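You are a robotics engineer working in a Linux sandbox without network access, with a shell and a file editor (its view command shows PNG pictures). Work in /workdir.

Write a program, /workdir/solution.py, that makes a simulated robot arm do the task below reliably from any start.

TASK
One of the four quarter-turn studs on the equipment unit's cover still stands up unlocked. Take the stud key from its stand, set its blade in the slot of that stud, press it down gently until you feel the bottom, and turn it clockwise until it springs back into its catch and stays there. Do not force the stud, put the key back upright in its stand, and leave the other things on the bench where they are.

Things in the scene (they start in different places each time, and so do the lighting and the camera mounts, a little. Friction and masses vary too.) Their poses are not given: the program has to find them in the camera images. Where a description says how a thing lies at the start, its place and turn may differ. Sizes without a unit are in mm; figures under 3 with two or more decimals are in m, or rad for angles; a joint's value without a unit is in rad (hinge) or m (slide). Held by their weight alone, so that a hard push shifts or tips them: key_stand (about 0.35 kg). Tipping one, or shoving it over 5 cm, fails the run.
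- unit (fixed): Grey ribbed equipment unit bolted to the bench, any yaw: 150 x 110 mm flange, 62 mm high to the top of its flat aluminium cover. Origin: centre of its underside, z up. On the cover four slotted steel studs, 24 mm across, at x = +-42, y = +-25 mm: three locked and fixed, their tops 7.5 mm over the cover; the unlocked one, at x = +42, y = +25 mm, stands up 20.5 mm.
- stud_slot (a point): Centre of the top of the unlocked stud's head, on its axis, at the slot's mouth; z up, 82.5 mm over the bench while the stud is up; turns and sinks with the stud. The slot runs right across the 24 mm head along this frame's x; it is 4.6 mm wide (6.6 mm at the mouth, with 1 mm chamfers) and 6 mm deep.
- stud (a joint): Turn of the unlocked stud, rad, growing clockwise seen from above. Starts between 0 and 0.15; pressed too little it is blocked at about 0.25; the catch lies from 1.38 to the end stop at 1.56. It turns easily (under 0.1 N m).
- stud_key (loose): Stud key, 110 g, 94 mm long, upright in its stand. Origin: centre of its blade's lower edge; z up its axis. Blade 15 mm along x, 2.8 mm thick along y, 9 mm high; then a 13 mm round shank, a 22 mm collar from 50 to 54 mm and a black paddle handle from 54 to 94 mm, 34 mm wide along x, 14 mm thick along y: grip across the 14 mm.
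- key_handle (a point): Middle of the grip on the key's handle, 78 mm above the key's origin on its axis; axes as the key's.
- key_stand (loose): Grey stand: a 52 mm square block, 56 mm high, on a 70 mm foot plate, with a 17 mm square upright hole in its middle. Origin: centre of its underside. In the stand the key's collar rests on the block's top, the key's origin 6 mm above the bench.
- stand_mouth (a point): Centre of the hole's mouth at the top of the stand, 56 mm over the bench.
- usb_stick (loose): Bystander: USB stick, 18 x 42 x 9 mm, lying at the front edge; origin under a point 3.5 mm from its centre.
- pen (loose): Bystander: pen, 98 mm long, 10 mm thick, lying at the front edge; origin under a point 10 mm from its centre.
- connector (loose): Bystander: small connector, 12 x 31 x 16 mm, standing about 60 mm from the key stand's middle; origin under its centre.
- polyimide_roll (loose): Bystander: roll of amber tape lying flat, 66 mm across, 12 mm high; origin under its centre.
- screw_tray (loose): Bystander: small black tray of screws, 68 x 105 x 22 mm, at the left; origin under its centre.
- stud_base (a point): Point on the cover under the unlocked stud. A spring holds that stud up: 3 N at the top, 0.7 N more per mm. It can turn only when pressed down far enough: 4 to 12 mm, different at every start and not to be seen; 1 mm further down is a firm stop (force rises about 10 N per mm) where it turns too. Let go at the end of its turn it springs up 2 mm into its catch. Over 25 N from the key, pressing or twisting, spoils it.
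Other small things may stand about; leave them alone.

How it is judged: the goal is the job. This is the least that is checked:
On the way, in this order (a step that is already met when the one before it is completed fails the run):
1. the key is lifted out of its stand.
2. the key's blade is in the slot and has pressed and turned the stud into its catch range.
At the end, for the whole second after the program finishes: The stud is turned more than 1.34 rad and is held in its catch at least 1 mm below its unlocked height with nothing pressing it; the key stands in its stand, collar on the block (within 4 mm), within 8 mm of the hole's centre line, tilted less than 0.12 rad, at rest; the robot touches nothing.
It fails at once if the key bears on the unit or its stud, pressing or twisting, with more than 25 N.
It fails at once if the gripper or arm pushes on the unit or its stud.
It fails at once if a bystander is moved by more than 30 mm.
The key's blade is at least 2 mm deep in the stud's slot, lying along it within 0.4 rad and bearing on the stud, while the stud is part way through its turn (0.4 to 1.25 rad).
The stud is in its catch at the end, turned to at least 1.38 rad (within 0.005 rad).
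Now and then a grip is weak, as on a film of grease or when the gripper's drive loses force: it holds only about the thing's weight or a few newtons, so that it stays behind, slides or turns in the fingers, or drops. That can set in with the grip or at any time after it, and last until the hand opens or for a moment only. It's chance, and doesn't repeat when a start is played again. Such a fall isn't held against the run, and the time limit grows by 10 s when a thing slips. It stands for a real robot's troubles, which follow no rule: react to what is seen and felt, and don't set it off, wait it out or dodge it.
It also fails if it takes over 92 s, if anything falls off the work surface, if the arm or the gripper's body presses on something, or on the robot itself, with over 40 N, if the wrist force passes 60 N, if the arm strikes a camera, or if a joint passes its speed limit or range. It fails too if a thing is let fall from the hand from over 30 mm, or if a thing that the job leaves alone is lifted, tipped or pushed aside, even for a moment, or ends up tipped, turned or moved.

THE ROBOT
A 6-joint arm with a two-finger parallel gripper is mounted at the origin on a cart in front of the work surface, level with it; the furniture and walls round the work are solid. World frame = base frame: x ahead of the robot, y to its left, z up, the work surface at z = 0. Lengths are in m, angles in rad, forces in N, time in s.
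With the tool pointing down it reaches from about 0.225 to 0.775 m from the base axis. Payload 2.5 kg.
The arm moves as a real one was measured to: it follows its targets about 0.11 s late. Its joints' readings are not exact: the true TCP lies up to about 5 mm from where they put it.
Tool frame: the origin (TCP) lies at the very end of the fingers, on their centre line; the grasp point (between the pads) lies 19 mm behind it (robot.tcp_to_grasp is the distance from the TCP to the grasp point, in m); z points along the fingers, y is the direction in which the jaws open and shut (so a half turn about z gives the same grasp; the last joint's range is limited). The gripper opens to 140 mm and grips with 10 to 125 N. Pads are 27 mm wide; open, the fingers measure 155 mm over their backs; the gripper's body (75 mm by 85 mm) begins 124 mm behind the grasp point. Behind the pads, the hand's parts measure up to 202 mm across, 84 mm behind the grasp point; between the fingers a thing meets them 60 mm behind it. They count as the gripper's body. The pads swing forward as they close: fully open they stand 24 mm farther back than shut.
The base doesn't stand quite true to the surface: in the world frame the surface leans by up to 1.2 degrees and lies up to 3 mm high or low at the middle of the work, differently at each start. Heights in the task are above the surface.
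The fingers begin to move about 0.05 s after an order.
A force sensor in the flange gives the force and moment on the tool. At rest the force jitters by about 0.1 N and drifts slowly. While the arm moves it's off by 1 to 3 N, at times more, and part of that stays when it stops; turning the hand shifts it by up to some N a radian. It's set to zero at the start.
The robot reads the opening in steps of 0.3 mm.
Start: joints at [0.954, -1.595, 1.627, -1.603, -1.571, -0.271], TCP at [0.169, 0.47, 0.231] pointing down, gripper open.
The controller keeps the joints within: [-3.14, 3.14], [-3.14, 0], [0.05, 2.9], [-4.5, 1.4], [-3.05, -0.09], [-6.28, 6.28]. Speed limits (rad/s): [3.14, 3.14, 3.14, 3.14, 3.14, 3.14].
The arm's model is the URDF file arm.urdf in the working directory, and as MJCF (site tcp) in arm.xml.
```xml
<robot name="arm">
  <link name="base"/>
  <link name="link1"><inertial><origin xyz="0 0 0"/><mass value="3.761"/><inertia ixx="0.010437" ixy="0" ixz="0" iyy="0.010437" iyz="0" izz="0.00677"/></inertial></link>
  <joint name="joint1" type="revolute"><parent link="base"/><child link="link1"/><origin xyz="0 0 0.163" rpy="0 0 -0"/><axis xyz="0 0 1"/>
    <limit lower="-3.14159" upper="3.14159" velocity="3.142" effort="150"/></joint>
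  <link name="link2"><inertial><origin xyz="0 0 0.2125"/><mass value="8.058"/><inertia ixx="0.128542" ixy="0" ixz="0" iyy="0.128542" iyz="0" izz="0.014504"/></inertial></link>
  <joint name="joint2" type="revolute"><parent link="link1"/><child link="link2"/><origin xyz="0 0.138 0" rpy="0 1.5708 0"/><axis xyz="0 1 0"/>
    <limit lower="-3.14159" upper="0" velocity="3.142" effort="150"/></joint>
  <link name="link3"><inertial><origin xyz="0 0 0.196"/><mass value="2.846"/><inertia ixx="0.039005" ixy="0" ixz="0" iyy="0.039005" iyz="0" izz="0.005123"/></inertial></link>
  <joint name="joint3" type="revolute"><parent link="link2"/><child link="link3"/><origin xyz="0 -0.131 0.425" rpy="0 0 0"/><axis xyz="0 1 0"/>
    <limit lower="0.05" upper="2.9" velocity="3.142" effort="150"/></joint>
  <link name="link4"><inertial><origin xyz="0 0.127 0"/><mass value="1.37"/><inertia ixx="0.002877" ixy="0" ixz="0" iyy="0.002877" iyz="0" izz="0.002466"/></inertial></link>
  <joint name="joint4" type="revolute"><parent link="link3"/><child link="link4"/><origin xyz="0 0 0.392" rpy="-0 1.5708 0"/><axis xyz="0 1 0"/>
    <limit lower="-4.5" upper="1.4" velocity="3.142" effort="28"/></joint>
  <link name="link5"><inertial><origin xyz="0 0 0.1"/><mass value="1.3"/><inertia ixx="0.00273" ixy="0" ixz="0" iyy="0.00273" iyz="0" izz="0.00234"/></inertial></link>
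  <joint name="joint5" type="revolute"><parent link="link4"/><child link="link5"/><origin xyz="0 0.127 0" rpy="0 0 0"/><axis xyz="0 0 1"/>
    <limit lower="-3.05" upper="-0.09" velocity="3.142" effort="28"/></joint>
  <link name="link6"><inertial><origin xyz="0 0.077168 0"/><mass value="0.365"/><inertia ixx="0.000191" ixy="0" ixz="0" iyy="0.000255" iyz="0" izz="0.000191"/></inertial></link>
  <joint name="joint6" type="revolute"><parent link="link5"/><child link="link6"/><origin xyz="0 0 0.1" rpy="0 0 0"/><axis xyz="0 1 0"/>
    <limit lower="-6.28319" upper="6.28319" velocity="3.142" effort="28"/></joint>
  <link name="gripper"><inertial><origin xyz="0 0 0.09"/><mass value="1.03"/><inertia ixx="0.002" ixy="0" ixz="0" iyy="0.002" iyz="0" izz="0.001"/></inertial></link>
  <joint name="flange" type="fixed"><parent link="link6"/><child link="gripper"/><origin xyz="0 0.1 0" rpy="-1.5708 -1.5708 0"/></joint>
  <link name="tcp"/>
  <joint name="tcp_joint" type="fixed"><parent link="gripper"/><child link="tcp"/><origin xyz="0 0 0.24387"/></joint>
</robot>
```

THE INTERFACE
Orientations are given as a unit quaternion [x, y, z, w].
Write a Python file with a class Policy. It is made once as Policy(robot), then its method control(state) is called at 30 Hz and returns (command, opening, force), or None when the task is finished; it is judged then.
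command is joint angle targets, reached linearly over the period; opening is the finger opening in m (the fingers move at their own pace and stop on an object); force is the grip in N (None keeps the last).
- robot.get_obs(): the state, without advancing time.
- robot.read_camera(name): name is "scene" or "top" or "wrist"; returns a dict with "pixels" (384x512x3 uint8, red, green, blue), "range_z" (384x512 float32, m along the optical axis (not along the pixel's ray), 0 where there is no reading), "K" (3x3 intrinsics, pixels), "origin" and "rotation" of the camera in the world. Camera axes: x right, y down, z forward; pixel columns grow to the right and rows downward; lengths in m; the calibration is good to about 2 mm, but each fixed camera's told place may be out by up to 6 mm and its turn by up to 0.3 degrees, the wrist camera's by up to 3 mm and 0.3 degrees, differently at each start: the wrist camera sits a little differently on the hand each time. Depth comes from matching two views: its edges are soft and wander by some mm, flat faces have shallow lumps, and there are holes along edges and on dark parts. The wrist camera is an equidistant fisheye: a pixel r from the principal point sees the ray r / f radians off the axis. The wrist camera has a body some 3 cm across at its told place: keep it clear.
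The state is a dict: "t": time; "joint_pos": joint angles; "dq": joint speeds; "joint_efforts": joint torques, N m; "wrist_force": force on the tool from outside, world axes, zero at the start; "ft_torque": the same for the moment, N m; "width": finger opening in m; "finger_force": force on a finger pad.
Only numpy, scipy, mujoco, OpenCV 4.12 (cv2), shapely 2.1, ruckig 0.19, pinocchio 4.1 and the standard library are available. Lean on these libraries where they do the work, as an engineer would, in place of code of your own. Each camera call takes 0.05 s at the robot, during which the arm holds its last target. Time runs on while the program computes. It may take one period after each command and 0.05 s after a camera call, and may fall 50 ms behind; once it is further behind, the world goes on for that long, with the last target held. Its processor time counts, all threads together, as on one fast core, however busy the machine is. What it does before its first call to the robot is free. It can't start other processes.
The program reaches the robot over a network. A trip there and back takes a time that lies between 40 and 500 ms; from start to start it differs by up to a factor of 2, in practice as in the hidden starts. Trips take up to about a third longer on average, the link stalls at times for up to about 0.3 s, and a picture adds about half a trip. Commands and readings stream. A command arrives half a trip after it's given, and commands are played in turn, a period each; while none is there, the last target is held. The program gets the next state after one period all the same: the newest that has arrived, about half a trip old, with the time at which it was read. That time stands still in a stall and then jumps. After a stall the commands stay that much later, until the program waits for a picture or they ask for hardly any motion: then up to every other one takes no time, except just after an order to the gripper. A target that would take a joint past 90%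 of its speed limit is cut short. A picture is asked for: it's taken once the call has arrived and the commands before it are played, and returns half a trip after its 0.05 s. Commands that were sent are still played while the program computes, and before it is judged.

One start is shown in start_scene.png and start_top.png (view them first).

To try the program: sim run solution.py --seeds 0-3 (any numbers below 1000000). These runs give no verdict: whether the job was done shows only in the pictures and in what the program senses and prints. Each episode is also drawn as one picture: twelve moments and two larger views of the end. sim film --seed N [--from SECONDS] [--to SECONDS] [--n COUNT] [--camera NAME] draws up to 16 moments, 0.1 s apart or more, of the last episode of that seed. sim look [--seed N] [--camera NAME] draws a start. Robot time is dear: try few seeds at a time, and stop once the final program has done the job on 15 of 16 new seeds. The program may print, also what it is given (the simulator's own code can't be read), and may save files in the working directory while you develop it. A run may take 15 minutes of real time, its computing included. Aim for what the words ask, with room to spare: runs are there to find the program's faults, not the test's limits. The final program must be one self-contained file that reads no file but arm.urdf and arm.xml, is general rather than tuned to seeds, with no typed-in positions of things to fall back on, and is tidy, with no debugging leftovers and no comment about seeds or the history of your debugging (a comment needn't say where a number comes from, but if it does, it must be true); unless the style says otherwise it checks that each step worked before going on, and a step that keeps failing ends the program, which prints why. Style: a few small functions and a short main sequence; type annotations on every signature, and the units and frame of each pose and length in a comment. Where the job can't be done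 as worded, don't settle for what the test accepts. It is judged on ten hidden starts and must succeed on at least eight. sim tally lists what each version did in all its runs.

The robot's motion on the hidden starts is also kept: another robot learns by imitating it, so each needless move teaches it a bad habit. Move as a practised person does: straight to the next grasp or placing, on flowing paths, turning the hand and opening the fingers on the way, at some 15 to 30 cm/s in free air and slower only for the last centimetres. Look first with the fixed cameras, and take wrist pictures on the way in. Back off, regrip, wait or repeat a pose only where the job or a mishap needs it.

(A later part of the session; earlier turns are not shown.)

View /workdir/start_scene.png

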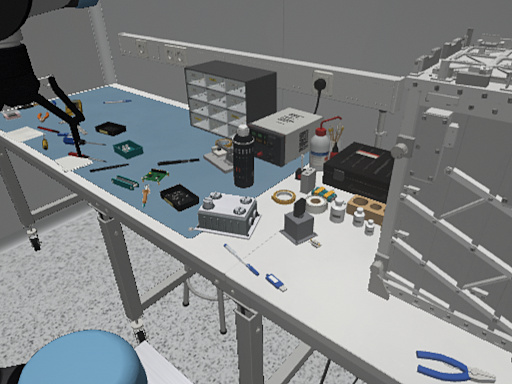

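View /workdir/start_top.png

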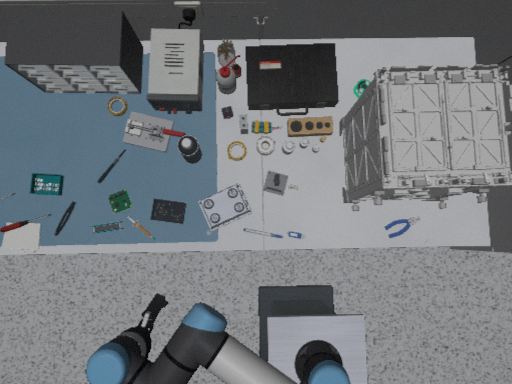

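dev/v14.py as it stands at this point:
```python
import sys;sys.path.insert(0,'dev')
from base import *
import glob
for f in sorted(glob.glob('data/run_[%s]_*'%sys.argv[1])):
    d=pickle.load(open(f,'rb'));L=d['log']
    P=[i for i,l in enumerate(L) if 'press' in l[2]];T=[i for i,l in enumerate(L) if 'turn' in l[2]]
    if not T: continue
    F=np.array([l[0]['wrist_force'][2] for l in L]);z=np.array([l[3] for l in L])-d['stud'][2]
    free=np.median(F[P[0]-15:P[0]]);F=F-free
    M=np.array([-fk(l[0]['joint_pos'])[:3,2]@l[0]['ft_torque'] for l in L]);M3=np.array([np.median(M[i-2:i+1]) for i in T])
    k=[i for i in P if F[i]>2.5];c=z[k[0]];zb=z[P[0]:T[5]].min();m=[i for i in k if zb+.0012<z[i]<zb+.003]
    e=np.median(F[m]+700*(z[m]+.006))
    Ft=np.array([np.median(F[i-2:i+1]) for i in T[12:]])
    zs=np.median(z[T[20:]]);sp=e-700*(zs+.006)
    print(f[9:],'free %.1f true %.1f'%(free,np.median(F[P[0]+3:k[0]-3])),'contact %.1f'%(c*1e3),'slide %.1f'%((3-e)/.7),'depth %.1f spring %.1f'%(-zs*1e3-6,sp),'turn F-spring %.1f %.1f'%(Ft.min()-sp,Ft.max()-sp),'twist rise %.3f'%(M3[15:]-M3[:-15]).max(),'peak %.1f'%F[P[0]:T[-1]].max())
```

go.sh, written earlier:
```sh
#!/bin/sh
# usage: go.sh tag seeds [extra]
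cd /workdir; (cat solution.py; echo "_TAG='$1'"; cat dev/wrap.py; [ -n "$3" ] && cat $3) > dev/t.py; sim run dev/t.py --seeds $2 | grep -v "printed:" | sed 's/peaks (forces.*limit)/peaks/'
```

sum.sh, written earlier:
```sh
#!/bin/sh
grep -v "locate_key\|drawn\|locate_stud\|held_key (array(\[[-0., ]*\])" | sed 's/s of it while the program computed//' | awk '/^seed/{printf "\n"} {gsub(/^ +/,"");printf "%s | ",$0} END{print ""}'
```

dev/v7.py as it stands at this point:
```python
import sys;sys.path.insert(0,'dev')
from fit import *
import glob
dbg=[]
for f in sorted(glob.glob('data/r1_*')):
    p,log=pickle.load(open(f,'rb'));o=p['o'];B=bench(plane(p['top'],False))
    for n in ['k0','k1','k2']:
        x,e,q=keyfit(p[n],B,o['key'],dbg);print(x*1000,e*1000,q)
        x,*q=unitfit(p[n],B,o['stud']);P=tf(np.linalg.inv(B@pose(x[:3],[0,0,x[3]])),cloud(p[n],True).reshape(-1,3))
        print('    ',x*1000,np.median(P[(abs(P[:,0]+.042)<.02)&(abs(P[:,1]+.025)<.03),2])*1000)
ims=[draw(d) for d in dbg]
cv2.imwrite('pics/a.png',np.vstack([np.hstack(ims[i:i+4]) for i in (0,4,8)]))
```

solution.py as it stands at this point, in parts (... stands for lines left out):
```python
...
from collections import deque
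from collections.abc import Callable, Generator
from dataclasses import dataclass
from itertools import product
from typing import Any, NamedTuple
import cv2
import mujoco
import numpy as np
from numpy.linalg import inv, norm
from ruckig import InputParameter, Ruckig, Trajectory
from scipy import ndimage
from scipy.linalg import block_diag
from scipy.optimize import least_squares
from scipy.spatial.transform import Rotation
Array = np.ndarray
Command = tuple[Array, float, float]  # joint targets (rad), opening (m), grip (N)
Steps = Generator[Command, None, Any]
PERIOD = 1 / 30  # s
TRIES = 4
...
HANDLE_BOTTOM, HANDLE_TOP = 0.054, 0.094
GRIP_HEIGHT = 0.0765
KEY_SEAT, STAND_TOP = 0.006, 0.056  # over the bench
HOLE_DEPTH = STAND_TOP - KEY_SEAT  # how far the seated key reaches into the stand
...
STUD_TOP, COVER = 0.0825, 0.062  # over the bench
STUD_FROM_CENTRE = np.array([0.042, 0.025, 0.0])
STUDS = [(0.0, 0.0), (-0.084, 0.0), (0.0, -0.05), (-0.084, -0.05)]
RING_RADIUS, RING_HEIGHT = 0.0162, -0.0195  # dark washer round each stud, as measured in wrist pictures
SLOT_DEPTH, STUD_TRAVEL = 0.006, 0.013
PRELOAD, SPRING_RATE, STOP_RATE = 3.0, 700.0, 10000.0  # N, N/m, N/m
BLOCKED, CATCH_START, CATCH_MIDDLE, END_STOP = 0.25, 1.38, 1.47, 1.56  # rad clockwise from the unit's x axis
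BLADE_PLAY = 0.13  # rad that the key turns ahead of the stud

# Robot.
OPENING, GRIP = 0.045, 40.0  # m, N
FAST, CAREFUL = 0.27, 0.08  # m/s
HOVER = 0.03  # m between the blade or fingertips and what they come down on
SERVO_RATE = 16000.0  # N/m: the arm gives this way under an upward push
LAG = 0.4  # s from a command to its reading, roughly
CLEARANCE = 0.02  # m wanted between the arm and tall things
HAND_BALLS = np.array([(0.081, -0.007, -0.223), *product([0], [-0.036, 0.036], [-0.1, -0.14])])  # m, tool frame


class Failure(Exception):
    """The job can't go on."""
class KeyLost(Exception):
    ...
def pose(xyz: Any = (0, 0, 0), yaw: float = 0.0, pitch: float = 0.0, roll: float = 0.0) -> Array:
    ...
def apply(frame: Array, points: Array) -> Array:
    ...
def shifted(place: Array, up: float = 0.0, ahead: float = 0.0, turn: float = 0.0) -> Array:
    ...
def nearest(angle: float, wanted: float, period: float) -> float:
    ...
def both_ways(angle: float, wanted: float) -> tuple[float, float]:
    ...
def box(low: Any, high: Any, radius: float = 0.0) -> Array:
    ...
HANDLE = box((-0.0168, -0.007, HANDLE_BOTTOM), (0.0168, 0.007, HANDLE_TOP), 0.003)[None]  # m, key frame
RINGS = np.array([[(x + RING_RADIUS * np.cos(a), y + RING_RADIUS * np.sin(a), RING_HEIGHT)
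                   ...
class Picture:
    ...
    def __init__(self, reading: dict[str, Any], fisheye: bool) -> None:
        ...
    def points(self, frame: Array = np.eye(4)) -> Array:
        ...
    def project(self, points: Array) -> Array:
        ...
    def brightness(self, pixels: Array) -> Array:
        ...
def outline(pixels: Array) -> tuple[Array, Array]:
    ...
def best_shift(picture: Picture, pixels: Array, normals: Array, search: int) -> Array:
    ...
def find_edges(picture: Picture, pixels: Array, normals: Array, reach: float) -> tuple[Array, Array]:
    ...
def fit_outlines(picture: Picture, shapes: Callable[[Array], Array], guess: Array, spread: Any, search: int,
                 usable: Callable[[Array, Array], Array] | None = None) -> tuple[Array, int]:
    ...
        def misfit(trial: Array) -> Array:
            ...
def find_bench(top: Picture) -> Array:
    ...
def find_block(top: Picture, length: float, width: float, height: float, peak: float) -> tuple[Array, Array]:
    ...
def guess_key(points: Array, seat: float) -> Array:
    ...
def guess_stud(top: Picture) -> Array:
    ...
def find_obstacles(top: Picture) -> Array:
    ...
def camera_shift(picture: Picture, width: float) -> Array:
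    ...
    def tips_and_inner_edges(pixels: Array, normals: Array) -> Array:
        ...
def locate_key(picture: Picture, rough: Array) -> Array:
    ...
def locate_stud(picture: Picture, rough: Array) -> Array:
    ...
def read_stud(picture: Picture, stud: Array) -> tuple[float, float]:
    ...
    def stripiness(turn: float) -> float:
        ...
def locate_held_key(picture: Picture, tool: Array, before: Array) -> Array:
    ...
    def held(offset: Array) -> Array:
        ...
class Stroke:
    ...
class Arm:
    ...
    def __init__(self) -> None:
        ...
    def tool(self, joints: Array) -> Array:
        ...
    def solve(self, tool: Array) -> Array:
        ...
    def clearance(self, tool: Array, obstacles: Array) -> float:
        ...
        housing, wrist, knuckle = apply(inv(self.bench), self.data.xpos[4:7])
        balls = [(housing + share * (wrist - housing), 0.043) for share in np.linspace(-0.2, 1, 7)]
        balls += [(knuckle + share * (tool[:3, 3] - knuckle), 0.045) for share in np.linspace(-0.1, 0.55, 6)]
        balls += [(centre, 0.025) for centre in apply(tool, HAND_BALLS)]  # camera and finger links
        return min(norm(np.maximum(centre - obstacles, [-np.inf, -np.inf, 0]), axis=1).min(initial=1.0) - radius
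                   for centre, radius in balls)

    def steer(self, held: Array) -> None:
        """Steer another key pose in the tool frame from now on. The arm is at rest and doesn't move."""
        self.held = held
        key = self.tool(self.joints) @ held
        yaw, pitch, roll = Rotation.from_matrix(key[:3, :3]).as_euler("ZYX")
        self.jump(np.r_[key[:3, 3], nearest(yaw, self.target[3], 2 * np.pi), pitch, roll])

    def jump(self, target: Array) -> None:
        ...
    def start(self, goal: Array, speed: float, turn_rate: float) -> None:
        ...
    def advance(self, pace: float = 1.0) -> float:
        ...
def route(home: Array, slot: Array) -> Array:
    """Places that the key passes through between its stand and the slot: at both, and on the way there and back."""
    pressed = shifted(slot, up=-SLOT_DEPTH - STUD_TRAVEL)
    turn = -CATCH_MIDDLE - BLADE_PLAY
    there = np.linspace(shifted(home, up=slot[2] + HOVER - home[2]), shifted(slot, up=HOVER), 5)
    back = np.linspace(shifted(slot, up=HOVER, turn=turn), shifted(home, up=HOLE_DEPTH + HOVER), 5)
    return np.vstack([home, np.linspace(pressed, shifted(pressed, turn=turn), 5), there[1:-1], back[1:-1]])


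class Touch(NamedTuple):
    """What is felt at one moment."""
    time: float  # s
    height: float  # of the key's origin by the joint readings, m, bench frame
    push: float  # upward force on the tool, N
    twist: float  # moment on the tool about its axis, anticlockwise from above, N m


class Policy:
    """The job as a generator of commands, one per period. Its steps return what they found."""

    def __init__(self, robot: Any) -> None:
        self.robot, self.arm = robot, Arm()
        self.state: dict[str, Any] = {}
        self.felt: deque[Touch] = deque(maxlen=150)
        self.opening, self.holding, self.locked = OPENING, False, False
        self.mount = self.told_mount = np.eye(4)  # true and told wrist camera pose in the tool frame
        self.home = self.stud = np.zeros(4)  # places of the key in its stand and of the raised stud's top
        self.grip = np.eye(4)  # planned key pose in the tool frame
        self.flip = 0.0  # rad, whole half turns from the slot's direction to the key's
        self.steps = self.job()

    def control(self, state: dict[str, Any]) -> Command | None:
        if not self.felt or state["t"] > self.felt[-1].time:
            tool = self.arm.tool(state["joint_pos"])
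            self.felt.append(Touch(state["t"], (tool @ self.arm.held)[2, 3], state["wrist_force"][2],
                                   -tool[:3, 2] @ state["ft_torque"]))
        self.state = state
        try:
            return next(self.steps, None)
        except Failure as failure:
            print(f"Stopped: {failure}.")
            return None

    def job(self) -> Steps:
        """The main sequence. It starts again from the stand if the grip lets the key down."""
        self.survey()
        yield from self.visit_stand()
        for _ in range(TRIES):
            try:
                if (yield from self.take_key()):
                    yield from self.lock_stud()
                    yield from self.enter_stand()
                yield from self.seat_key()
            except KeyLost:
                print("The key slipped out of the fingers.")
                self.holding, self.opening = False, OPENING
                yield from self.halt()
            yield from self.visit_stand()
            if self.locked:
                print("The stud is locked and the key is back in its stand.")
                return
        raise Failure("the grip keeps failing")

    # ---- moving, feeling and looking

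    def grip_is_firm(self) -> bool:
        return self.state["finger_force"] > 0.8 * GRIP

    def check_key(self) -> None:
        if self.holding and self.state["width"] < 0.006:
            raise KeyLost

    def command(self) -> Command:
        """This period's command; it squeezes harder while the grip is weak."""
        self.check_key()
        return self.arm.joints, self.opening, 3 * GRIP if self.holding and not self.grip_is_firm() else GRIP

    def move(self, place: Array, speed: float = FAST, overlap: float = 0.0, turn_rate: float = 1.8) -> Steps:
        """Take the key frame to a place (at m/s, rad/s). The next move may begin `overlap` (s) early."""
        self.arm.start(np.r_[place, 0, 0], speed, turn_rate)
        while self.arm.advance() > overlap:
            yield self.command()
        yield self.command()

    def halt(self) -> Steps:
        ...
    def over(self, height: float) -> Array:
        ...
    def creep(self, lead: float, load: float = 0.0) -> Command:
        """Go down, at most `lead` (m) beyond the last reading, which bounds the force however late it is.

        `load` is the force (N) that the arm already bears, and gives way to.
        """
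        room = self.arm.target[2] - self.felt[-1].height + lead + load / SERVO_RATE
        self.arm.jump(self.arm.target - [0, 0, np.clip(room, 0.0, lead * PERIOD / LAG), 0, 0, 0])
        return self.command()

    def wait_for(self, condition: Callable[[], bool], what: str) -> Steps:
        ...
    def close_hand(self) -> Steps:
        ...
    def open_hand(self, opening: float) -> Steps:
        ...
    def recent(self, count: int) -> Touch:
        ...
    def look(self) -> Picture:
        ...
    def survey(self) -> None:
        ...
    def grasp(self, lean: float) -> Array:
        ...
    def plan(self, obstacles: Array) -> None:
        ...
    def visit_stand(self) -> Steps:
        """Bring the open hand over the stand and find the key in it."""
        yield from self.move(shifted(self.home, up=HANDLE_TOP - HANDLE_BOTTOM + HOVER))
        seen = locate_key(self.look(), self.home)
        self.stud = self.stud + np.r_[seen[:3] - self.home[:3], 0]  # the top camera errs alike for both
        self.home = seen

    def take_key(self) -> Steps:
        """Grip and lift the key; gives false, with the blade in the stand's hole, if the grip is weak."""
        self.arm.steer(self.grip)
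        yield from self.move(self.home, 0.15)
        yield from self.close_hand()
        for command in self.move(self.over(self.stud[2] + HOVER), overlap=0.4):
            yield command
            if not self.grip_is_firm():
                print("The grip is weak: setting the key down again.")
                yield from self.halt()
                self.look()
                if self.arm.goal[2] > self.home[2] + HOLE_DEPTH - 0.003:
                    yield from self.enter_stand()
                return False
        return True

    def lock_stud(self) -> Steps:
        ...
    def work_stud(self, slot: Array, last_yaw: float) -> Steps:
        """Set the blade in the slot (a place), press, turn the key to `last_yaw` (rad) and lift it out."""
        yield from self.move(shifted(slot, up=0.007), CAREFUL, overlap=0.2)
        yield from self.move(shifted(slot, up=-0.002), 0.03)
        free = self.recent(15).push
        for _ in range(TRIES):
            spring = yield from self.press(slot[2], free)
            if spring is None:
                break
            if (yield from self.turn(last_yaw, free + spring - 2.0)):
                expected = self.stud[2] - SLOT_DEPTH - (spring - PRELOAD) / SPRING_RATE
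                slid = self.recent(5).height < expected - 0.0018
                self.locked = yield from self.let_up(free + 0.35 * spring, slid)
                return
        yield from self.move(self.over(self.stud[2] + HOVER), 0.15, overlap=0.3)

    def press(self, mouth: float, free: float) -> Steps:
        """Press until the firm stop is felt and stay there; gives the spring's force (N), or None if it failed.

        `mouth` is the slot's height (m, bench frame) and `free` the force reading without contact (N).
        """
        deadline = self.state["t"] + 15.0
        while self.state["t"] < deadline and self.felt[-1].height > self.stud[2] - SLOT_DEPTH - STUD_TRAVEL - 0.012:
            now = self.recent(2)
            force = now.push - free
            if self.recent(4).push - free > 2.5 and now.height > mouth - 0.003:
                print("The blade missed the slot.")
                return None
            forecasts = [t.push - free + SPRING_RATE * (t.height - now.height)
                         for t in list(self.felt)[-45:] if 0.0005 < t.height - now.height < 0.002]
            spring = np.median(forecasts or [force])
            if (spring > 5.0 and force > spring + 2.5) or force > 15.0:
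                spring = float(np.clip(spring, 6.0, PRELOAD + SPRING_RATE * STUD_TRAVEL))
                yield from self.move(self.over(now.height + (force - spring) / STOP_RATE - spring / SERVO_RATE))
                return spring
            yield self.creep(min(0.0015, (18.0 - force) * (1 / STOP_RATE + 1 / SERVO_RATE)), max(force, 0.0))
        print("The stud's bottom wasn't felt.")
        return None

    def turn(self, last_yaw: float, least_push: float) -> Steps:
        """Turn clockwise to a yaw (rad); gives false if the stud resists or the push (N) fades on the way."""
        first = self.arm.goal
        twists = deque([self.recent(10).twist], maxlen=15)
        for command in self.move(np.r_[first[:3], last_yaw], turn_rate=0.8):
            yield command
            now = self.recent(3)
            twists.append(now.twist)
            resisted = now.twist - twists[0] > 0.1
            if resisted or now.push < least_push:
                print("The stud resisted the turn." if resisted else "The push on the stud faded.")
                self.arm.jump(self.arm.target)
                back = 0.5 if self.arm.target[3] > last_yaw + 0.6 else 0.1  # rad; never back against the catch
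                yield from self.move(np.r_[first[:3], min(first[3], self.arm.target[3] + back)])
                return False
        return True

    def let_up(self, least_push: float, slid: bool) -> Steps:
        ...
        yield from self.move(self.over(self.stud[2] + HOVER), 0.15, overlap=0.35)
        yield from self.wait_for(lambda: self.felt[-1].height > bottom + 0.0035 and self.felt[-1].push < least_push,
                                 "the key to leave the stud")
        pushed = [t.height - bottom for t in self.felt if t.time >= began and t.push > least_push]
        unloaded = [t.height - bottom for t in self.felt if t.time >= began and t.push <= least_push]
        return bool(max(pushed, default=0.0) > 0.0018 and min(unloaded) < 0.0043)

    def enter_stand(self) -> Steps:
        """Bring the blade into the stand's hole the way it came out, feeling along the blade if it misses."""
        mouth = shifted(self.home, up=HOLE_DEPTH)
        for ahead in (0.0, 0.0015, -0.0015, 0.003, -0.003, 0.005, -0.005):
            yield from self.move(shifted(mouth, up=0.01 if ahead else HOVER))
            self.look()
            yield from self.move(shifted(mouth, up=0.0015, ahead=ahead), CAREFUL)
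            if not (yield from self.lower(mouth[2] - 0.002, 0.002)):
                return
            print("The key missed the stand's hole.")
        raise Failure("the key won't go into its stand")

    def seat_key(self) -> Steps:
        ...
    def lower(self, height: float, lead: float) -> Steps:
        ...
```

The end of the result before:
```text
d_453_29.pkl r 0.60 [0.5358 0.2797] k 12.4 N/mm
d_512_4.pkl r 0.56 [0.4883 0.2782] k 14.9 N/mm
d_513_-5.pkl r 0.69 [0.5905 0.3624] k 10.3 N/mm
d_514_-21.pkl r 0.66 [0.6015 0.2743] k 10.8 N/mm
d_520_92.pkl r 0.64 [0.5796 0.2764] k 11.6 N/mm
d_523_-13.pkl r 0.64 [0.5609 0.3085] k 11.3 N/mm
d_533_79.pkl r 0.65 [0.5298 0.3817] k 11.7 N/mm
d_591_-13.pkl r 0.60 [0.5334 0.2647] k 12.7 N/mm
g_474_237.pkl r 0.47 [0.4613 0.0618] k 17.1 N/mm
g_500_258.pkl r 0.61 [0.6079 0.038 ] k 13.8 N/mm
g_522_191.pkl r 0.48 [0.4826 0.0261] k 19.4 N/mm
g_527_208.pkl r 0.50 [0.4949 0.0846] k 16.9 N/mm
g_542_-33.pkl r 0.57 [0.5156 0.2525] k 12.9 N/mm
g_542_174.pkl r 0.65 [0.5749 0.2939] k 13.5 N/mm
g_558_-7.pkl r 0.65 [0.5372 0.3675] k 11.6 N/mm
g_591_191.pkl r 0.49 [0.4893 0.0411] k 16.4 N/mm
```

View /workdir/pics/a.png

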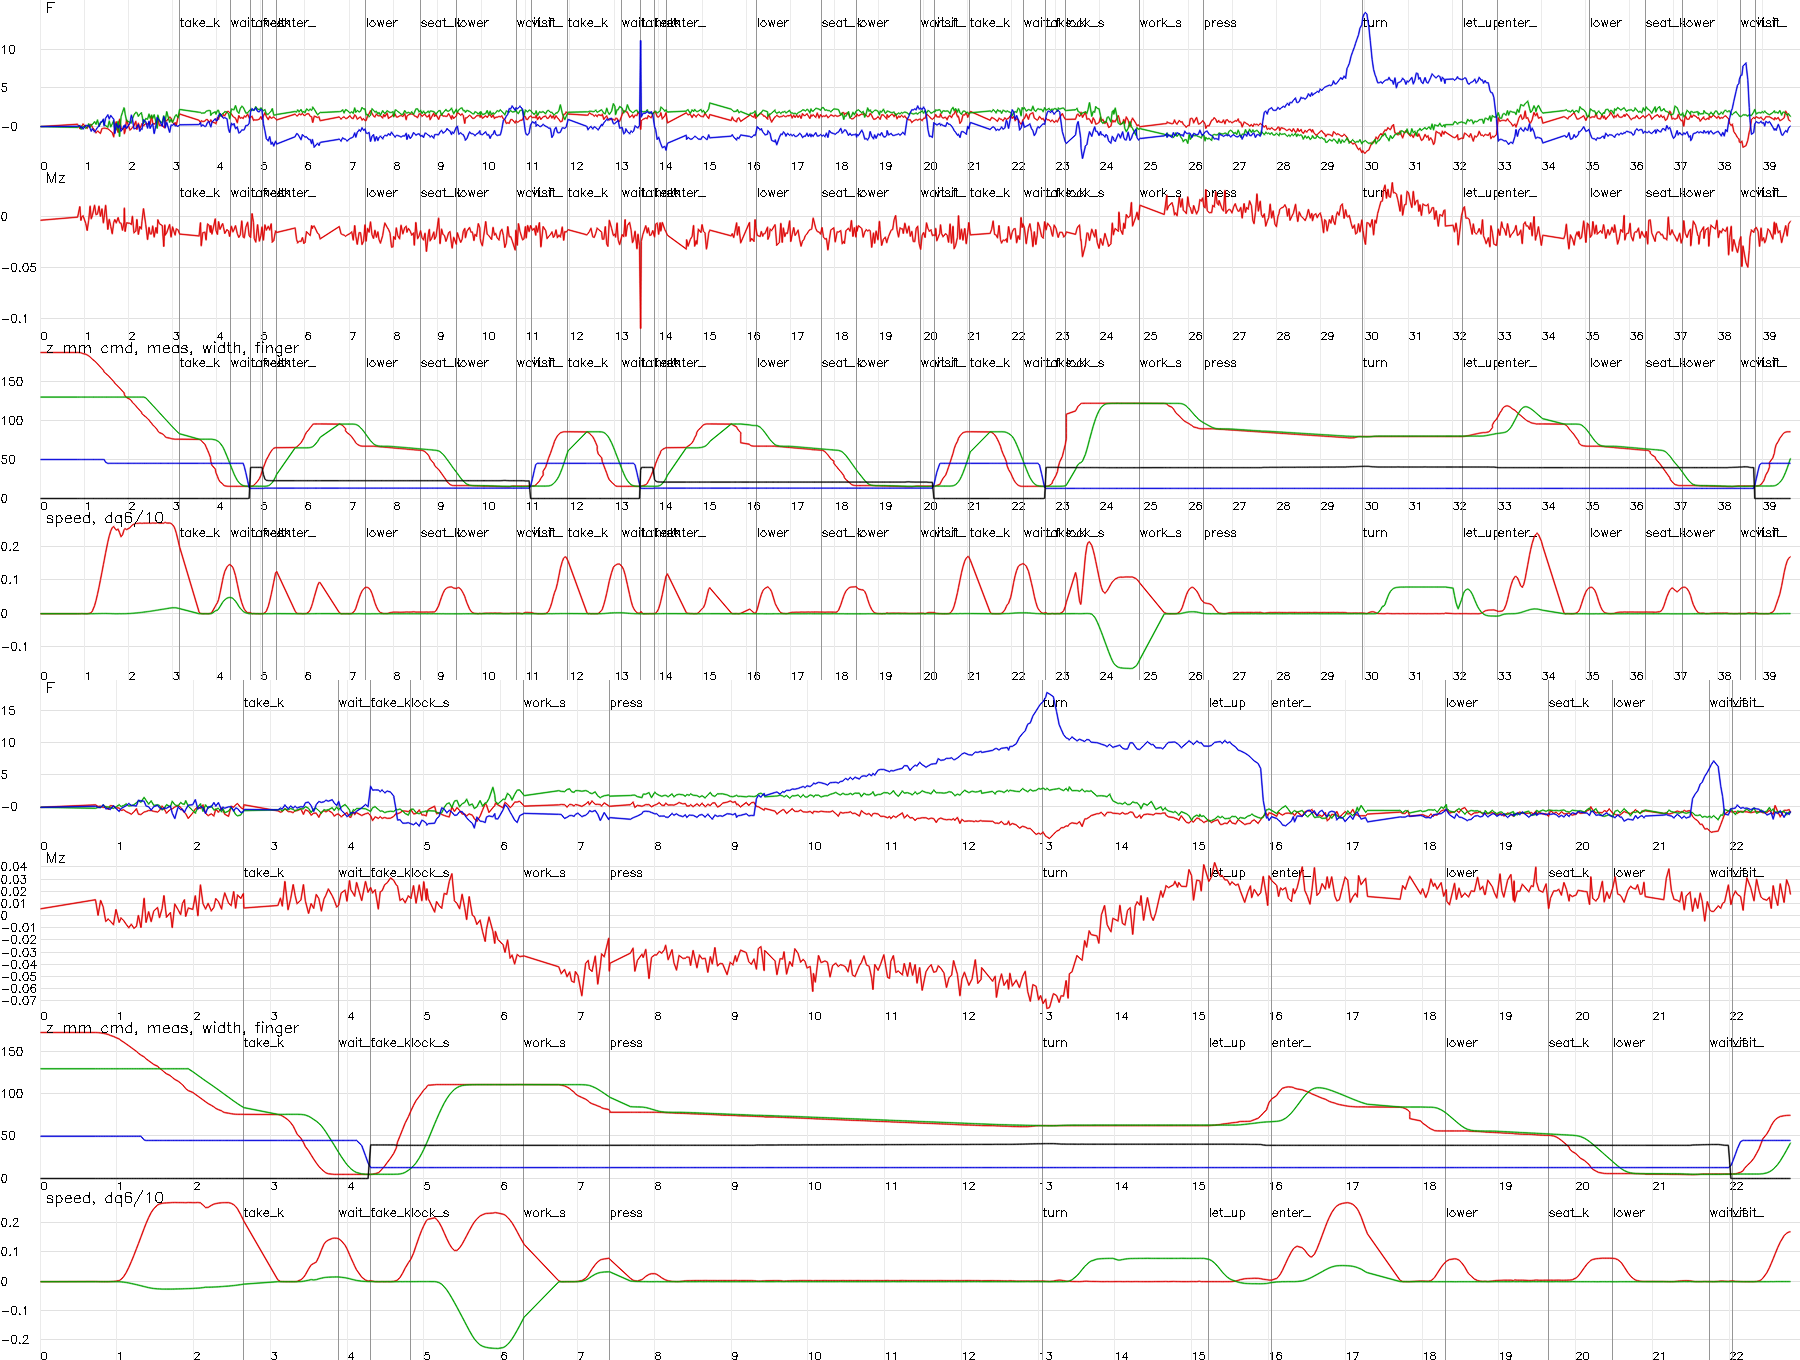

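```bash
cd /workdir; python - <<'E'
exec(open('dev/ed.py').read())
rep("TRIES = 4","TRIES = 5")
rep("SERVO_RATE = 16000.0  # N/m: the arm gives this way under an upward push\n","ARM_STIFFNESS = 4600.0  # N m/rad about the shoulder, fitted to how the arm gives under an upward push\nMOST_PUSH = 17.0  # N on the stud\n")
between("    def command(self)","    def move(self",'''    def command(self) -> Command:
        self.check_key()
        return self.arm.joints, self.opening, GRIP

''')
rep("lead + load / SERVO_RATE","lead + load * self.arm.give()")
rep('''    def steer(self, held''','''    def give(self) -> float:
        """How far the key yields to an upward push at the present reach, m/N."""
        return float(self.target[:2] @ self.target[:2]) / ARM_STIFFNESS

    def steer(self, held''')
rep("force > 15.0:","force > MOST_PUSH - 2.5:")
rep('''                yield from self.move(self.over(now.height + (force - spring) / STOP_RATE - spring / SERVO_RATE))
''','''                yield from self.move(self.over(now.height + (force - spring) / STOP_RATE - spring * self.arm.give()))
''')
rep("yield self.creep(min(0.0015, (18.0 - force) * (1 / STOP_RATE + 1 / SERVO_RATE)), max(force, 0.0))",
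    "yield self.creep(min(0.0015, (MOST_PUSH - force) * (1 / STOP_RATE + self.arm.give())), max(force, 0.0))")
rep("expected - 0.0018","expected - 0.0022")
between("    def job(self)","    # ---- moving",'''    def job(self) -> Steps:
        """The main sequence. It starts again from the stand if the grip is weak or loses the key."""
        self.survey()
        yield from self.visit_stand()
        for _ in range(TRIES):
            try:
                while not (yield from self.take_key()):
                    yield from self.put_key_back()
                yield from self.lock_stud()
                yield from self.move(shifted(self.home, up=HOLE_DEPTH + HOVER))
                yield from self.put_key_back()
            except KeyLost:
                print("The key slipped out of the fingers.")
                self.holding, self.opening = False, OPENING
                yield from self.halt()
            yield from self.visit_stand()
            if self.locked:
                print("The stud is locked and the key is back in its stand.")
                return
        raise Failure("the grip keeps failing")

''')
rep('''                while not (yield from self.take_key()):
                    yield from self.put_key_back()
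''','''                if not (yield from self.take_key()):
                    yield from self.put_key_back()
                    continue
''')
rep('''"""Grip and lift the key; gives false, with the blade in the stand's hole, if the grip is weak."""''','''"""Grip and lift the key; stops over the stand and gives false if the grip is weak."""''')
rep('''                self.look()
                if self.arm.goal[2] > self.home[2] + HOLE_DEPTH - 0.003:
                    yield from self.enter_stand()
                return False''','''                return False''')
between("    def enter_stand","    def lower",'''    def put_key_back(self) -> Steps:
        """From over the stand, lower the key the way it came out until its collar rests on the block; let go."""
        self.look()
        if self.arm.goal[2] > self.home[2] + HOLE_DEPTH - 0.003:
            yield from self.enter_hole()
        yield from self.move(self.over(self.home[2] + 0.001), CAREFUL)
        yield from self.lower(self.home[2] - 0.005, 0.0007)
        yield from self.open_hand(OPENING)

    def enter_hole(self) -> Steps:
        """Ease the blade into the stand's hole, feeling to either side along the blade if it misses."""
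        mouth = shifted(self.home, up=HOLE_DEPTH)
        for ahead in (0.0, 0.0015, -0.0015, 0.003, -0.003, 0.005, -0.005):
            yield from self.move(shifted(mouth, up=0.0015, ahead=ahead), CAREFUL)
            if not (yield from self.lower(mouth[2] - 0.002, 0.002)):
                return
            print("The key missed the stand's hole.")
            yield from self.move(self.over(mouth[2] + 0.01))
            self.look()
        raise Failure("the key won't go into its stand")

''')
save()
E
awk 'length>120{print FILENAME": "FNR}' solution.py; grep -n SERVO_RATE solution.py
cat > dev/x7.py <<'E'
# the stand's place is misremembered along the blade, to exercise the search for the hole
_ls=Policy.lock_stud
def _l(s):
    yield from _ls(s);s.home=shifted(s.home,ahead=.0035)
Policy.lock_stud=_l
E
(echo _N=6; cat dev/x4.py dev/verify.py) > dev/x5.py
dev/go.sh h 12,49 dev/x5.py | dev/sum.sh;  dev/go.sh h 3 dev/x7.py | dev/sum.sh; python dev/v14.py h
```

```text

seed 12: ran (29.27 s, 0.25 ) | peaks: {'wrist_N': 14.62, 'joint_speed': 0.46} | data/run_h_513_-5.pkl lean 0.00 yaw 0.05 | The grip is weak: setting the key down again. | The key slipped out of the fingers. | 10.6 read_stud [0.12 0.  ] | The stud is locked and the key is back in its stand. | VERIFY | 27.8 read_stud [1.48   0.0044] | WEAK 9 (5.0417, 13.432708382606506, 'job/take_key/halt') (5.2667, 7.907326519489288, 'job/take_key/halt') 11.05933427810669 | Fz peaks {'take_key': 12.4, 'wait_for': 8.0, 'press': 14.0, 'turn': 14.1, 'let_up': 7.5, 'lower': 7.8} | 
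seed 49: ran (26.57 s, 0.11 ) | peaks: {'wrist_N': 16.09, 'joint_speed': 0.44} | data/run_h_522_191.pkl lean 0.00 yaw 0.69 | 6.5 read_stud [0.06 0.  ] | The stud is locked and the key is back in its stand. | VERIFY | 25.1 read_stud [1.56   0.0082] | Fz peaks {'take_key': 11.9, 'wait_for': 8.5, 'press': 15.4, 'turn': 15.5, 'let_up': 10.4, 'lower': 5.8} | 2 run | 

seed 3: ran (31.2 s, 0.12 ) | peaks: {'wrist_N': 15.3, 'joint_speed': 0.44} | data/run_h_436_119.pkl lean 0.00 yaw -0.35 | 6.5 read_stud [0.1 0. ] | The key missed the stand's hole. | The key missed the stand's hole. | The key missed the stand's hole. | The key missed the stand's hole. | The stud is locked and the key is back in its stand. | Fz peaks {'take_key': 11.6, 'wait_for': 9.5, 'press': 14.5, 'turn': 14.6, 'let_up': 7.1, 'enter_hole': 15.1, 'lower': 12.8} | 1 run | 
h_436_119.pkl free -1.8 true 0.5 contact -4.4 slide -2.0 depth 5.3 spring 8.1 turn F-spring -0.3 0.9 twist rise 0.026 peak 16.4
h_513_-5.pkl free -1.0 true 0.0 contact -5.6 slide -0.4 depth 7.1 spring 8.2 turn F-spring -0.6 0.7 twist rise 0.049 peak 15.0
h_522_191.pkl free -0.9 true -0.1 contact -6.6 slide 1.0 depth 11.8 spring 10.6 turn F-spring -0.7 1.4 twist rise 0.033 peak 16.4
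```

```bash
cd /workdir; (echo _N=5; cat dev/x4.py) > dev/x5.py; (echo _N=15; cat dev/x4.py) > dev/x6.py; dev/go.sh i 30 dev/x5.py | dev/sum.sh; dev/go.sh i 31 dev/x6.py | dev/sum.sh; sed -n '/^class Policy/,/def visit_stand/p' solution.py | head -75
```

```text

seed 30: ran (36.93 s, 0.19 ) | peaks: {'wrist_N': 15.52, 'joint_speed': 0.71} | data/run_i_545_74.pkl lean 0.00 yaw 0.44 | The grip is weak: setting the key down again. | The grip is weak: setting the key down again. | The key slipped out of the fingers. | The grip is weak: setting the key down again. | 12.3 locate_held_key (array([ -1.1152,   0.    , -29.7461]), array([ 0.   ,  0.004, -0.   ])) | 20.4 read_stud [0.14 0.  ] | The stud is locked and the key is back in its stand. | WEAK 148 (8.3667, 16.050533652305603, 'take_key/halt') (16.525, 8.339589089155197, 'put_key_back/lower') 8.340179398655891 | Fz peaks {'wait_for': 8.6, 'lower': 7.3, 'press': 14.7, 'turn': 15.2, 'let_up': 8.6} | 1 run | 

seed 31: ran (30.76 s, 0.21 ) | peaks: {'wrist_N': 16.56, 'joint_speed': 0.64} | data/run_i_452_151.pkl lean 0.00 yaw 0.31 | The grip is weak: setting the key down again. | 13.0 read_stud [0. 0.] | The stud is locked and the key is back in its stand. | Fz peaks {'take_key': 11.8, 'wait_for': 11.1, 'lower': 7.0, 'press': 14.3, 'turn': 16.1, 'let_up': 7.8} | 1 run | 
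class Policy:
    """The job as a generator of commands, one per period. Its steps return what they found."""

    def __init__(self, robot: Any) -> None:
        self.robot, self.arm = robot, Arm()
        self.state: dict[str, Any] = {}
        self.felt: deque[Touch] = deque(maxlen=150)
        self.opening, self.holding, self.locked = OPENING, False, False
        self.mount = self.told_mount = np.eye(4)  # true and told wrist camera pose in the tool frame
        self.home = self.stud = np.zeros(4)  # places of the key in its stand and of the raised stud's top
        self.grip = np.eye(4)  # planned key pose in the tool frame
        self.flip = 0.0  # rad, whole half turns from the slot's direction to the key's
        self.steps = self.job()

    def control(self, state: dict[str, Any]) -> Command | None:
        if not self.felt or state["t"] > self.felt[-1].time:
            tool = self.arm.tool(state["joint_pos"])
            self.felt.append(Touch(state["t"], (tool @ self.arm.held)[2, 3], state["wrist_force"][2],
                                   -tool[:3, 2] @ state["ft_torque"]))
        self.state = state
        try:
            return next(self.steps, None)
        except Failure as failure:
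            print(f"Stopped: {failure}.")
            return None

    def job(self) -> Steps:
        """The main sequence. It starts again from the stand if the grip is weak or loses the key."""
        self.survey()
        yield from self.visit_stand()
        for _ in range(TRIES):
            try:
                if not (yield from self.take_key()):
                    yield from self.put_key_back()
                    continue
                yield from self.lock_stud()
                yield from self.move(shifted(self.home, up=HOLE_DEPTH + HOVER))
                yield from self.put_key_back()
            except KeyLost:
                print("The key slipped out of the fingers.")
                self.holding, self.opening = False, OPENING
                yield from self.halt()
            yield from self.visit_stand()
            if self.locked:
                print("The stud is locked and the key is back in its stand.")
                return
        raise Failure("the grip keeps failing")

    # ---- moving, feeling and looking

    def grip_is_firm(self) -> bool:
        return self.state["finger_force"] > 0.8 * GRIP

    def check_key(self) -> None:
        if self.holding and self.state["width"] < 0.006:
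            raise KeyLost

    def command(self) -> Command:
        self.check_key()
        return self.arm.joints, self.opening, GRIP

    def move(self, place: Array, speed: float = FAST, overlap: float = 0.0, turn_rate: float = 1.8) -> Steps:
        """Take the key frame to a place (at m/s, rad/s). The next move may begin `overlap` (s) early."""
        self.arm.start(np.r_[place, 0, 0], speed, turn_rate)
        while self.arm.advance() > overlap:
            yield self.command()
        yield self.command()

    def halt(self) -> Steps:
        """Brake smoothly along the path."""
        for pace in np.linspace(0.9, 0.1, 9):
            self.arm.advance(pace)
            yield self.command()
        self.arm.jump(self.arm.target)
```

```bash
cd /workdir; md5sum solution.py; sim run solution.py --seeds 1000-1007 | grep -v printed: | sed 's/peaks (forces.*limit)/peaks/' | tee /tmp/f1.txt | dev/sum.sh; grep drawn /tmp/f1.txt | head -1
```

```text
3519c626d32179c142d8bcb956e3193a  solution.py

seed 1000: ran (23.4 s, 0.16 ) | peaks: {'wrist_N': 15.38, 'joint_speed': 0.48} | The stud is locked and the key is back in its stand. | 
seed 1001: ran (24.42 s, 0.12 ) | peaks: {'wrist_N': 15.09, 'joint_speed': 0.43} | The stud is locked and the key is back in its stand. | 
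seed 1002: ran (25.34 s, 0.13 ) | peaks: {'wrist_N': 16.22, 'joint_speed': 0.62} | The stud is locked and the key is back in its stand. | 
seed 1003: ran (31.78 s, 0.17 ) | peaks: {'wrist_N': 14.09, 'joint_speed': 0.44} | The grip is weak: setting the key down again. | The key slipped out of the fingers. | The grip is weak: setting the key down again. | The stud is locked and the key is back in its stand. | 
seed 1004: ran (26.09 s, 0.17 ) | peaks: {'wrist_N': 16.29, 'joint_speed': 0.7} | The stud is locked and the key is back in its stand. | 
seed 1005: ran (24.11 s, 0.14 ) | peaks: {'wrist_N': 14.05, 'joint_speed': 0.56} | The stud is locked and the key is back in its stand. | 
seed 1006: ran (22.61 s, 0.17 ) | peaks: {'wrist_N': 13.79, 'joint_speed': 0.7} | The stud is locked and the key is back in its stand. | 
seed 1007: ran (24.91 s, 0.12 ) | peaks: {'wrist_N': 16.2, 'joint_speed': 0.25} | The stud is locked and the key is back in its stand. | 8 run | 
seed 1000 drawn, picture: /workdir/pics/film_73_1000.png
```

```bash
cd /workdir; sim run solution.py --seeds 1008-1015 | grep -v printed: | sed 's/peaks (forces.*limit)/peaks/' | tee /tmp/f2.txt | dev/sum.sh
python - <<'E'
import cv2,numpy as np,re
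fs=re.findall(r'picture: (\S+)',open('/tmp/f1.txt').read()+open('/tmp/f2.txt').read())
ims=[]
for f in fs:
    im=cv2.imread(f)[675:,:600];im=cv2.resize(im,(450,338),interpolation=cv2.INTER_AREA);cv2.putText(im,f[-8:-4],(380,18),0,.6,(0,0,255),2);ims.append(im)
cv2.imwrite('pics/a.png',np.vstack([np.hstack(ims[i:i+4]) for i in range(0,16,4)]))
E
```

View /workdir/pics/a.png

```text

seed 1008: ran (22.51 s, 0.14 ) | peaks: {'wrist_N': 14.23, 'joint_speed': 0.67} | The stud is locked and the key is back in its stand. | 
seed 1009: ran (22.8 s, 0.12 ) | peaks: {'wrist_N': 13.21, 'joint_speed': 0.65} | The stud is locked and the key is back in its stand. | 
seed 1010: ran (25.15 s, 0.2 ) | peaks: {'wrist_N': 16.12, 'joint_speed': 0.61} | The stud is locked and the key is back in its stand. | 
seed 1011: ran (30.48 s, 0.16 ) | peaks: {'wrist_N': 13.15, 'joint_speed': 0.65} | The grip is weak: setting the key down again. | The grip is weak: gripping again. | The stud is locked and the key is back in its stand. | 
seed 1012: ran (24.29 s, 0.06 ) | peaks: {'wrist_N': 16.27, 'joint_speed': 0.72} | The stud is locked and the key is back in its stand. | 
seed 1013: ran (24.82 s, 0.17 ) | peaks: {'wrist_N': 15.8, 'joint_speed': 0.47} | The stud is locked and the key is back in its stand. | 
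seed 1014: ran (25.27 s, 0.16 ) | peaks: {'wrist_N': 15.98, 'joint_speed': 0.68} | The stud is locked and the key is back in its stand. | 
seed 1015: ran (23.79 s, 0.12 ) | peaks: {'wrist_N': 14.51, 'joint_speed': 0.76} | The stud is locked and the key is back in its stand. | 8 run |
```

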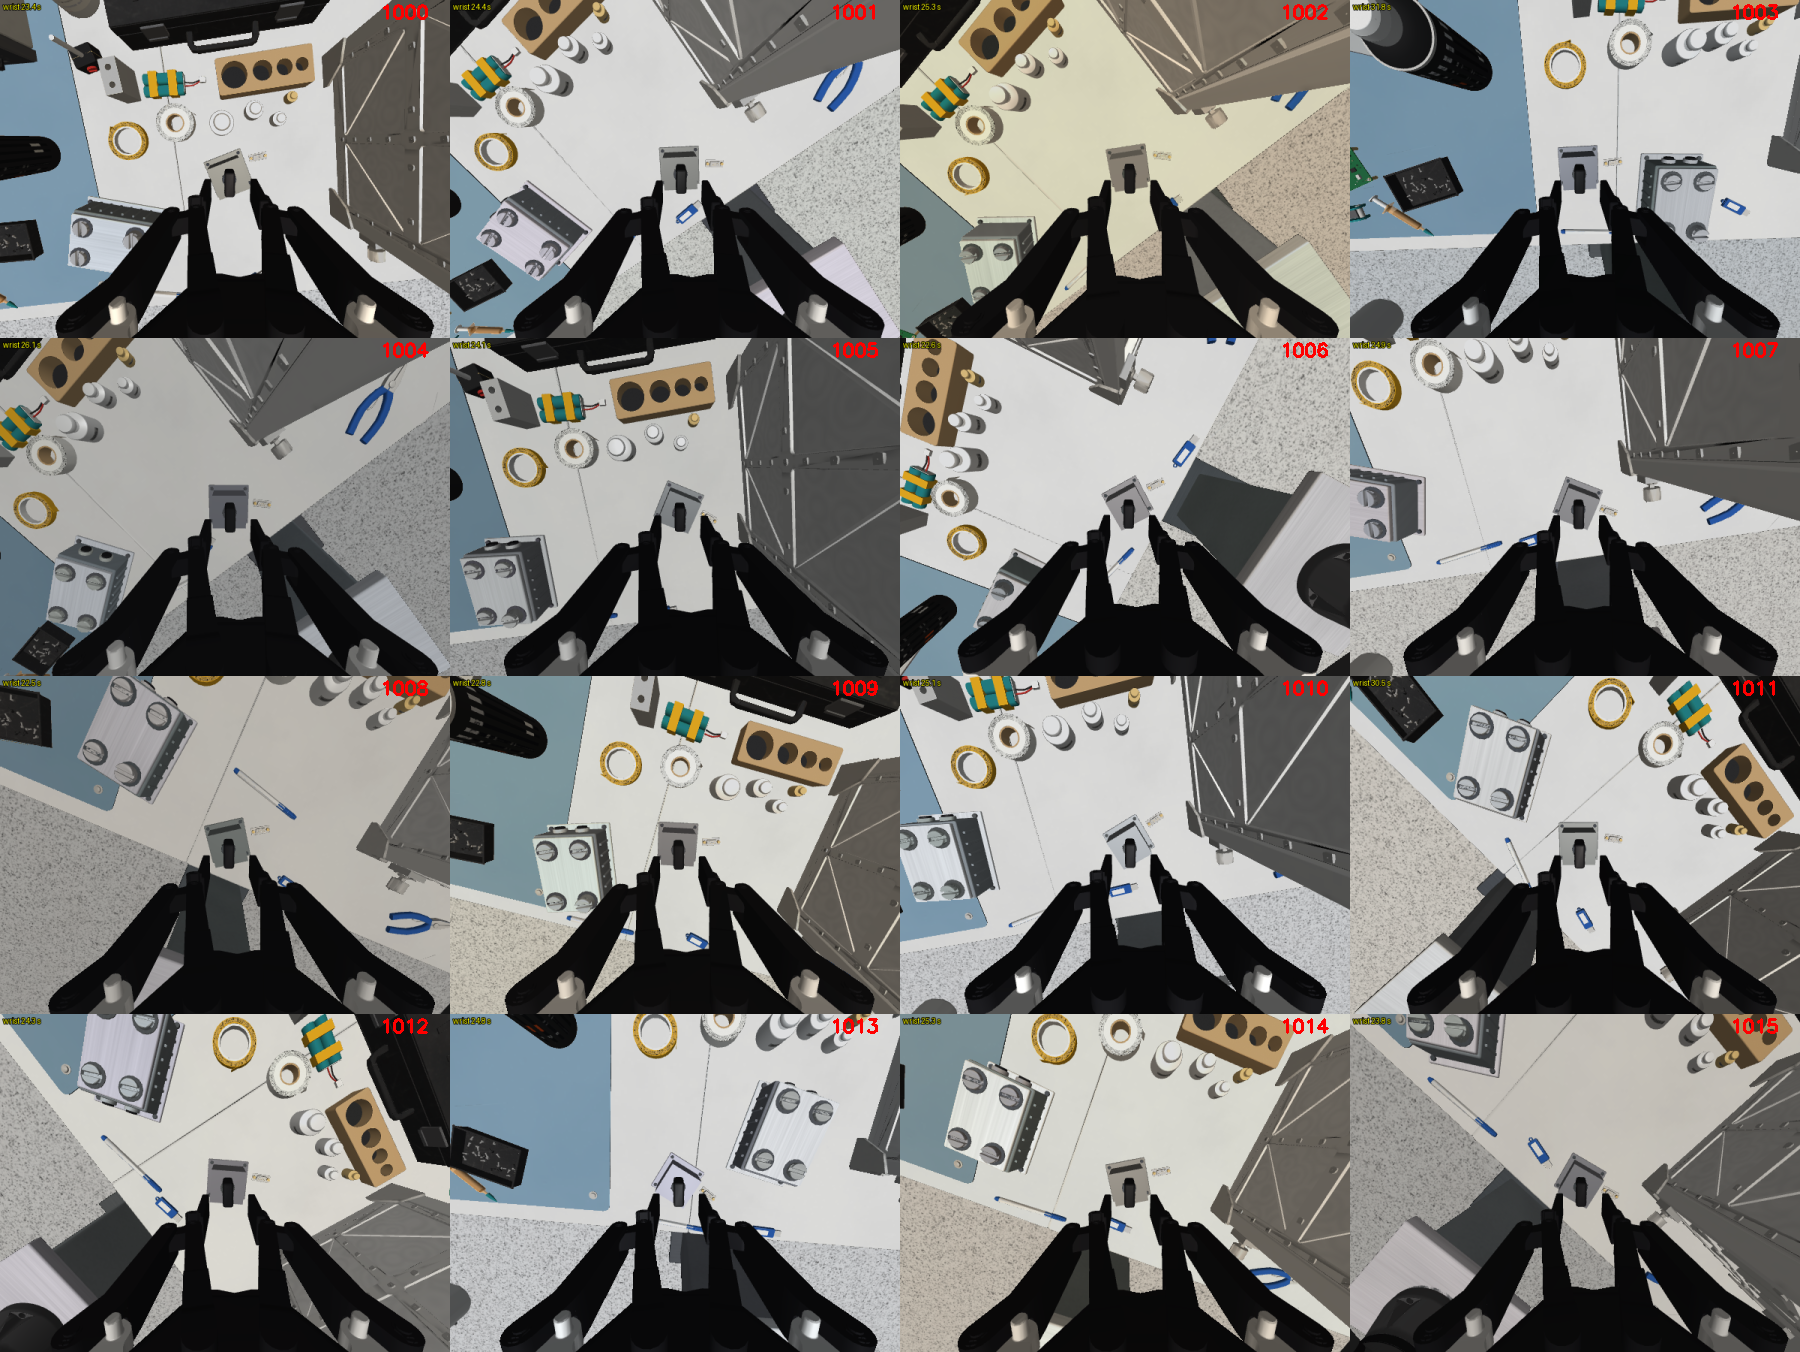

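```bash
cd /workdir; cp $(grep -o '/workdir/pics/film_[0-9]*_1011.png' /tmp/f2.txt) pics/b.png; md5sum solution.py; sim tally | tail -25; grep -n -i "seed\|debug\|pickle\|open(" solution.py; python - <<'E'
import ast
t=ast.parse(open('/workdir/solution.py').read())
print('unannotated:',[f.name for f in ast.walk(t) if isinstance(f,ast.FunctionDef) and (f.returns is None or any(a.annotation is None and a.arg!='self' for a in f.args.args))])
names=[n.id for n in ast.walk(t) if isinstance(n,ast.Name)]
print('unused constants:',[n for n in set(names) if n.isupper() and names.count(n)==1])
E
wc -l solution.py
```

View /workdir/pics/b.png

```text
3519c626d32179c142d8bcb956e3193a  solution.py
versions 1-7: 37 runs
version 8, dev/t.py: 8 runs, on seeds 7,11-12,18-22; peak wrist force 16 N, highest fall 0 mm, largest shift of a thing to be left alone 0 mm
version 9, dev/t.py: 2 runs, on seeds 23-24; peak wrist force 15 N, highest fall 0 mm, largest shift of a thing to be left alone 0 mm
version 10, dev/t.py: 1 runs, on seeds 25; peak wrist force 16 N, highest fall 0 mm, largest shift of a thing to be left alone 0 mm
version 11, dev/t.py: 2 runs, on seeds 26-27; peak wrist force 17 N, highest fall 0 mm, largest shift of a thing to be left alone 0 mm
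version 12, dev/t.py: 1 runs, on seeds 28; peak wrist force 17 N, highest fall 0 mm, largest shift of a thing to be left alone 0 mm
version 13, dev/t.py: 1 runs, on seeds 29; peak wrist force 16 N, highest fall 0 mm, largest shift of a thing to be left alone 0 mm
version 14, dev/t.py: 8 runs, on seeds 34-35,38,44,49,56,62,64; peak wrist force 18 N, highest fall 0 mm, largest shift of a thing to be left alone 0 mm
version 15, dev/t.py: 2 runs, on seeds 12,49; peak wrist force 16 N, highest fall 0 mm, largest shift of a thing to be left alone 0 mm
version 16, dev/t.py: 1 runs, on seeds 3; peak wrist force 15 N, highest fall 0 mm, largest shift of a thing to be left alone 0 mm
version 17, dev/t.py: 1 runs, on seeds 30; peak wrist force 16 N, highest fall 0 mm, largest shift of a thing to be left alone 0 mm
version 18, dev/t.py: 1 runs, on seeds 31; peak wrist force 17 N, highest fall 0 mm, largest shift of a thing to be left alone 0 mm
version 19, solution.py as it stands: 16 runs, on seeds 1000-1015; peak wrist force 16 N, highest fall 0 mm, largest shift of a thing to be left alone 0 mm
unannotated: []
unused constants: []
789 solution.py
```

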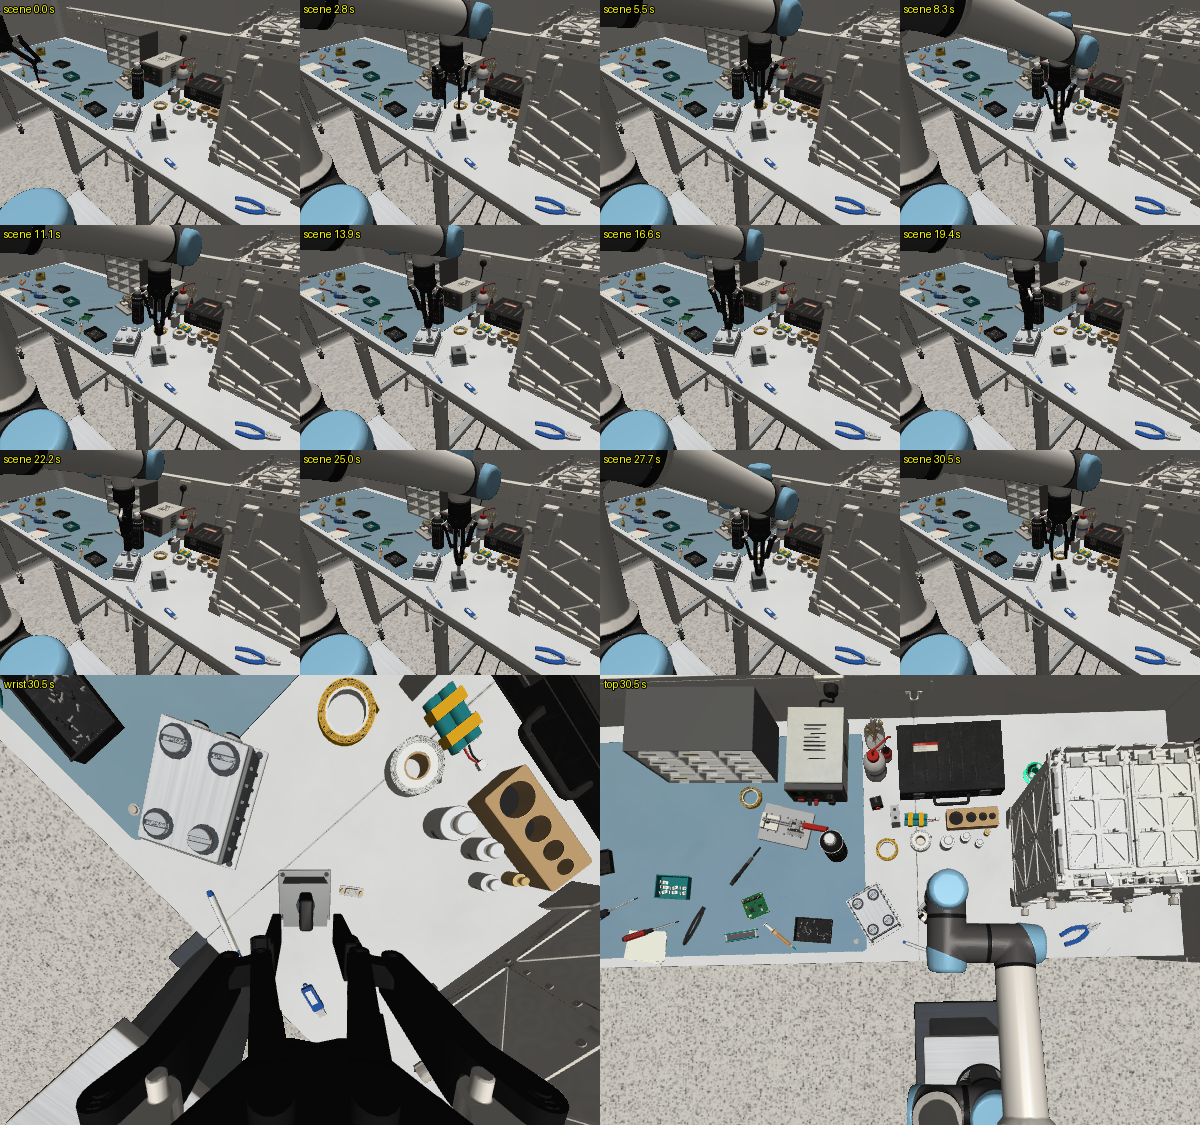

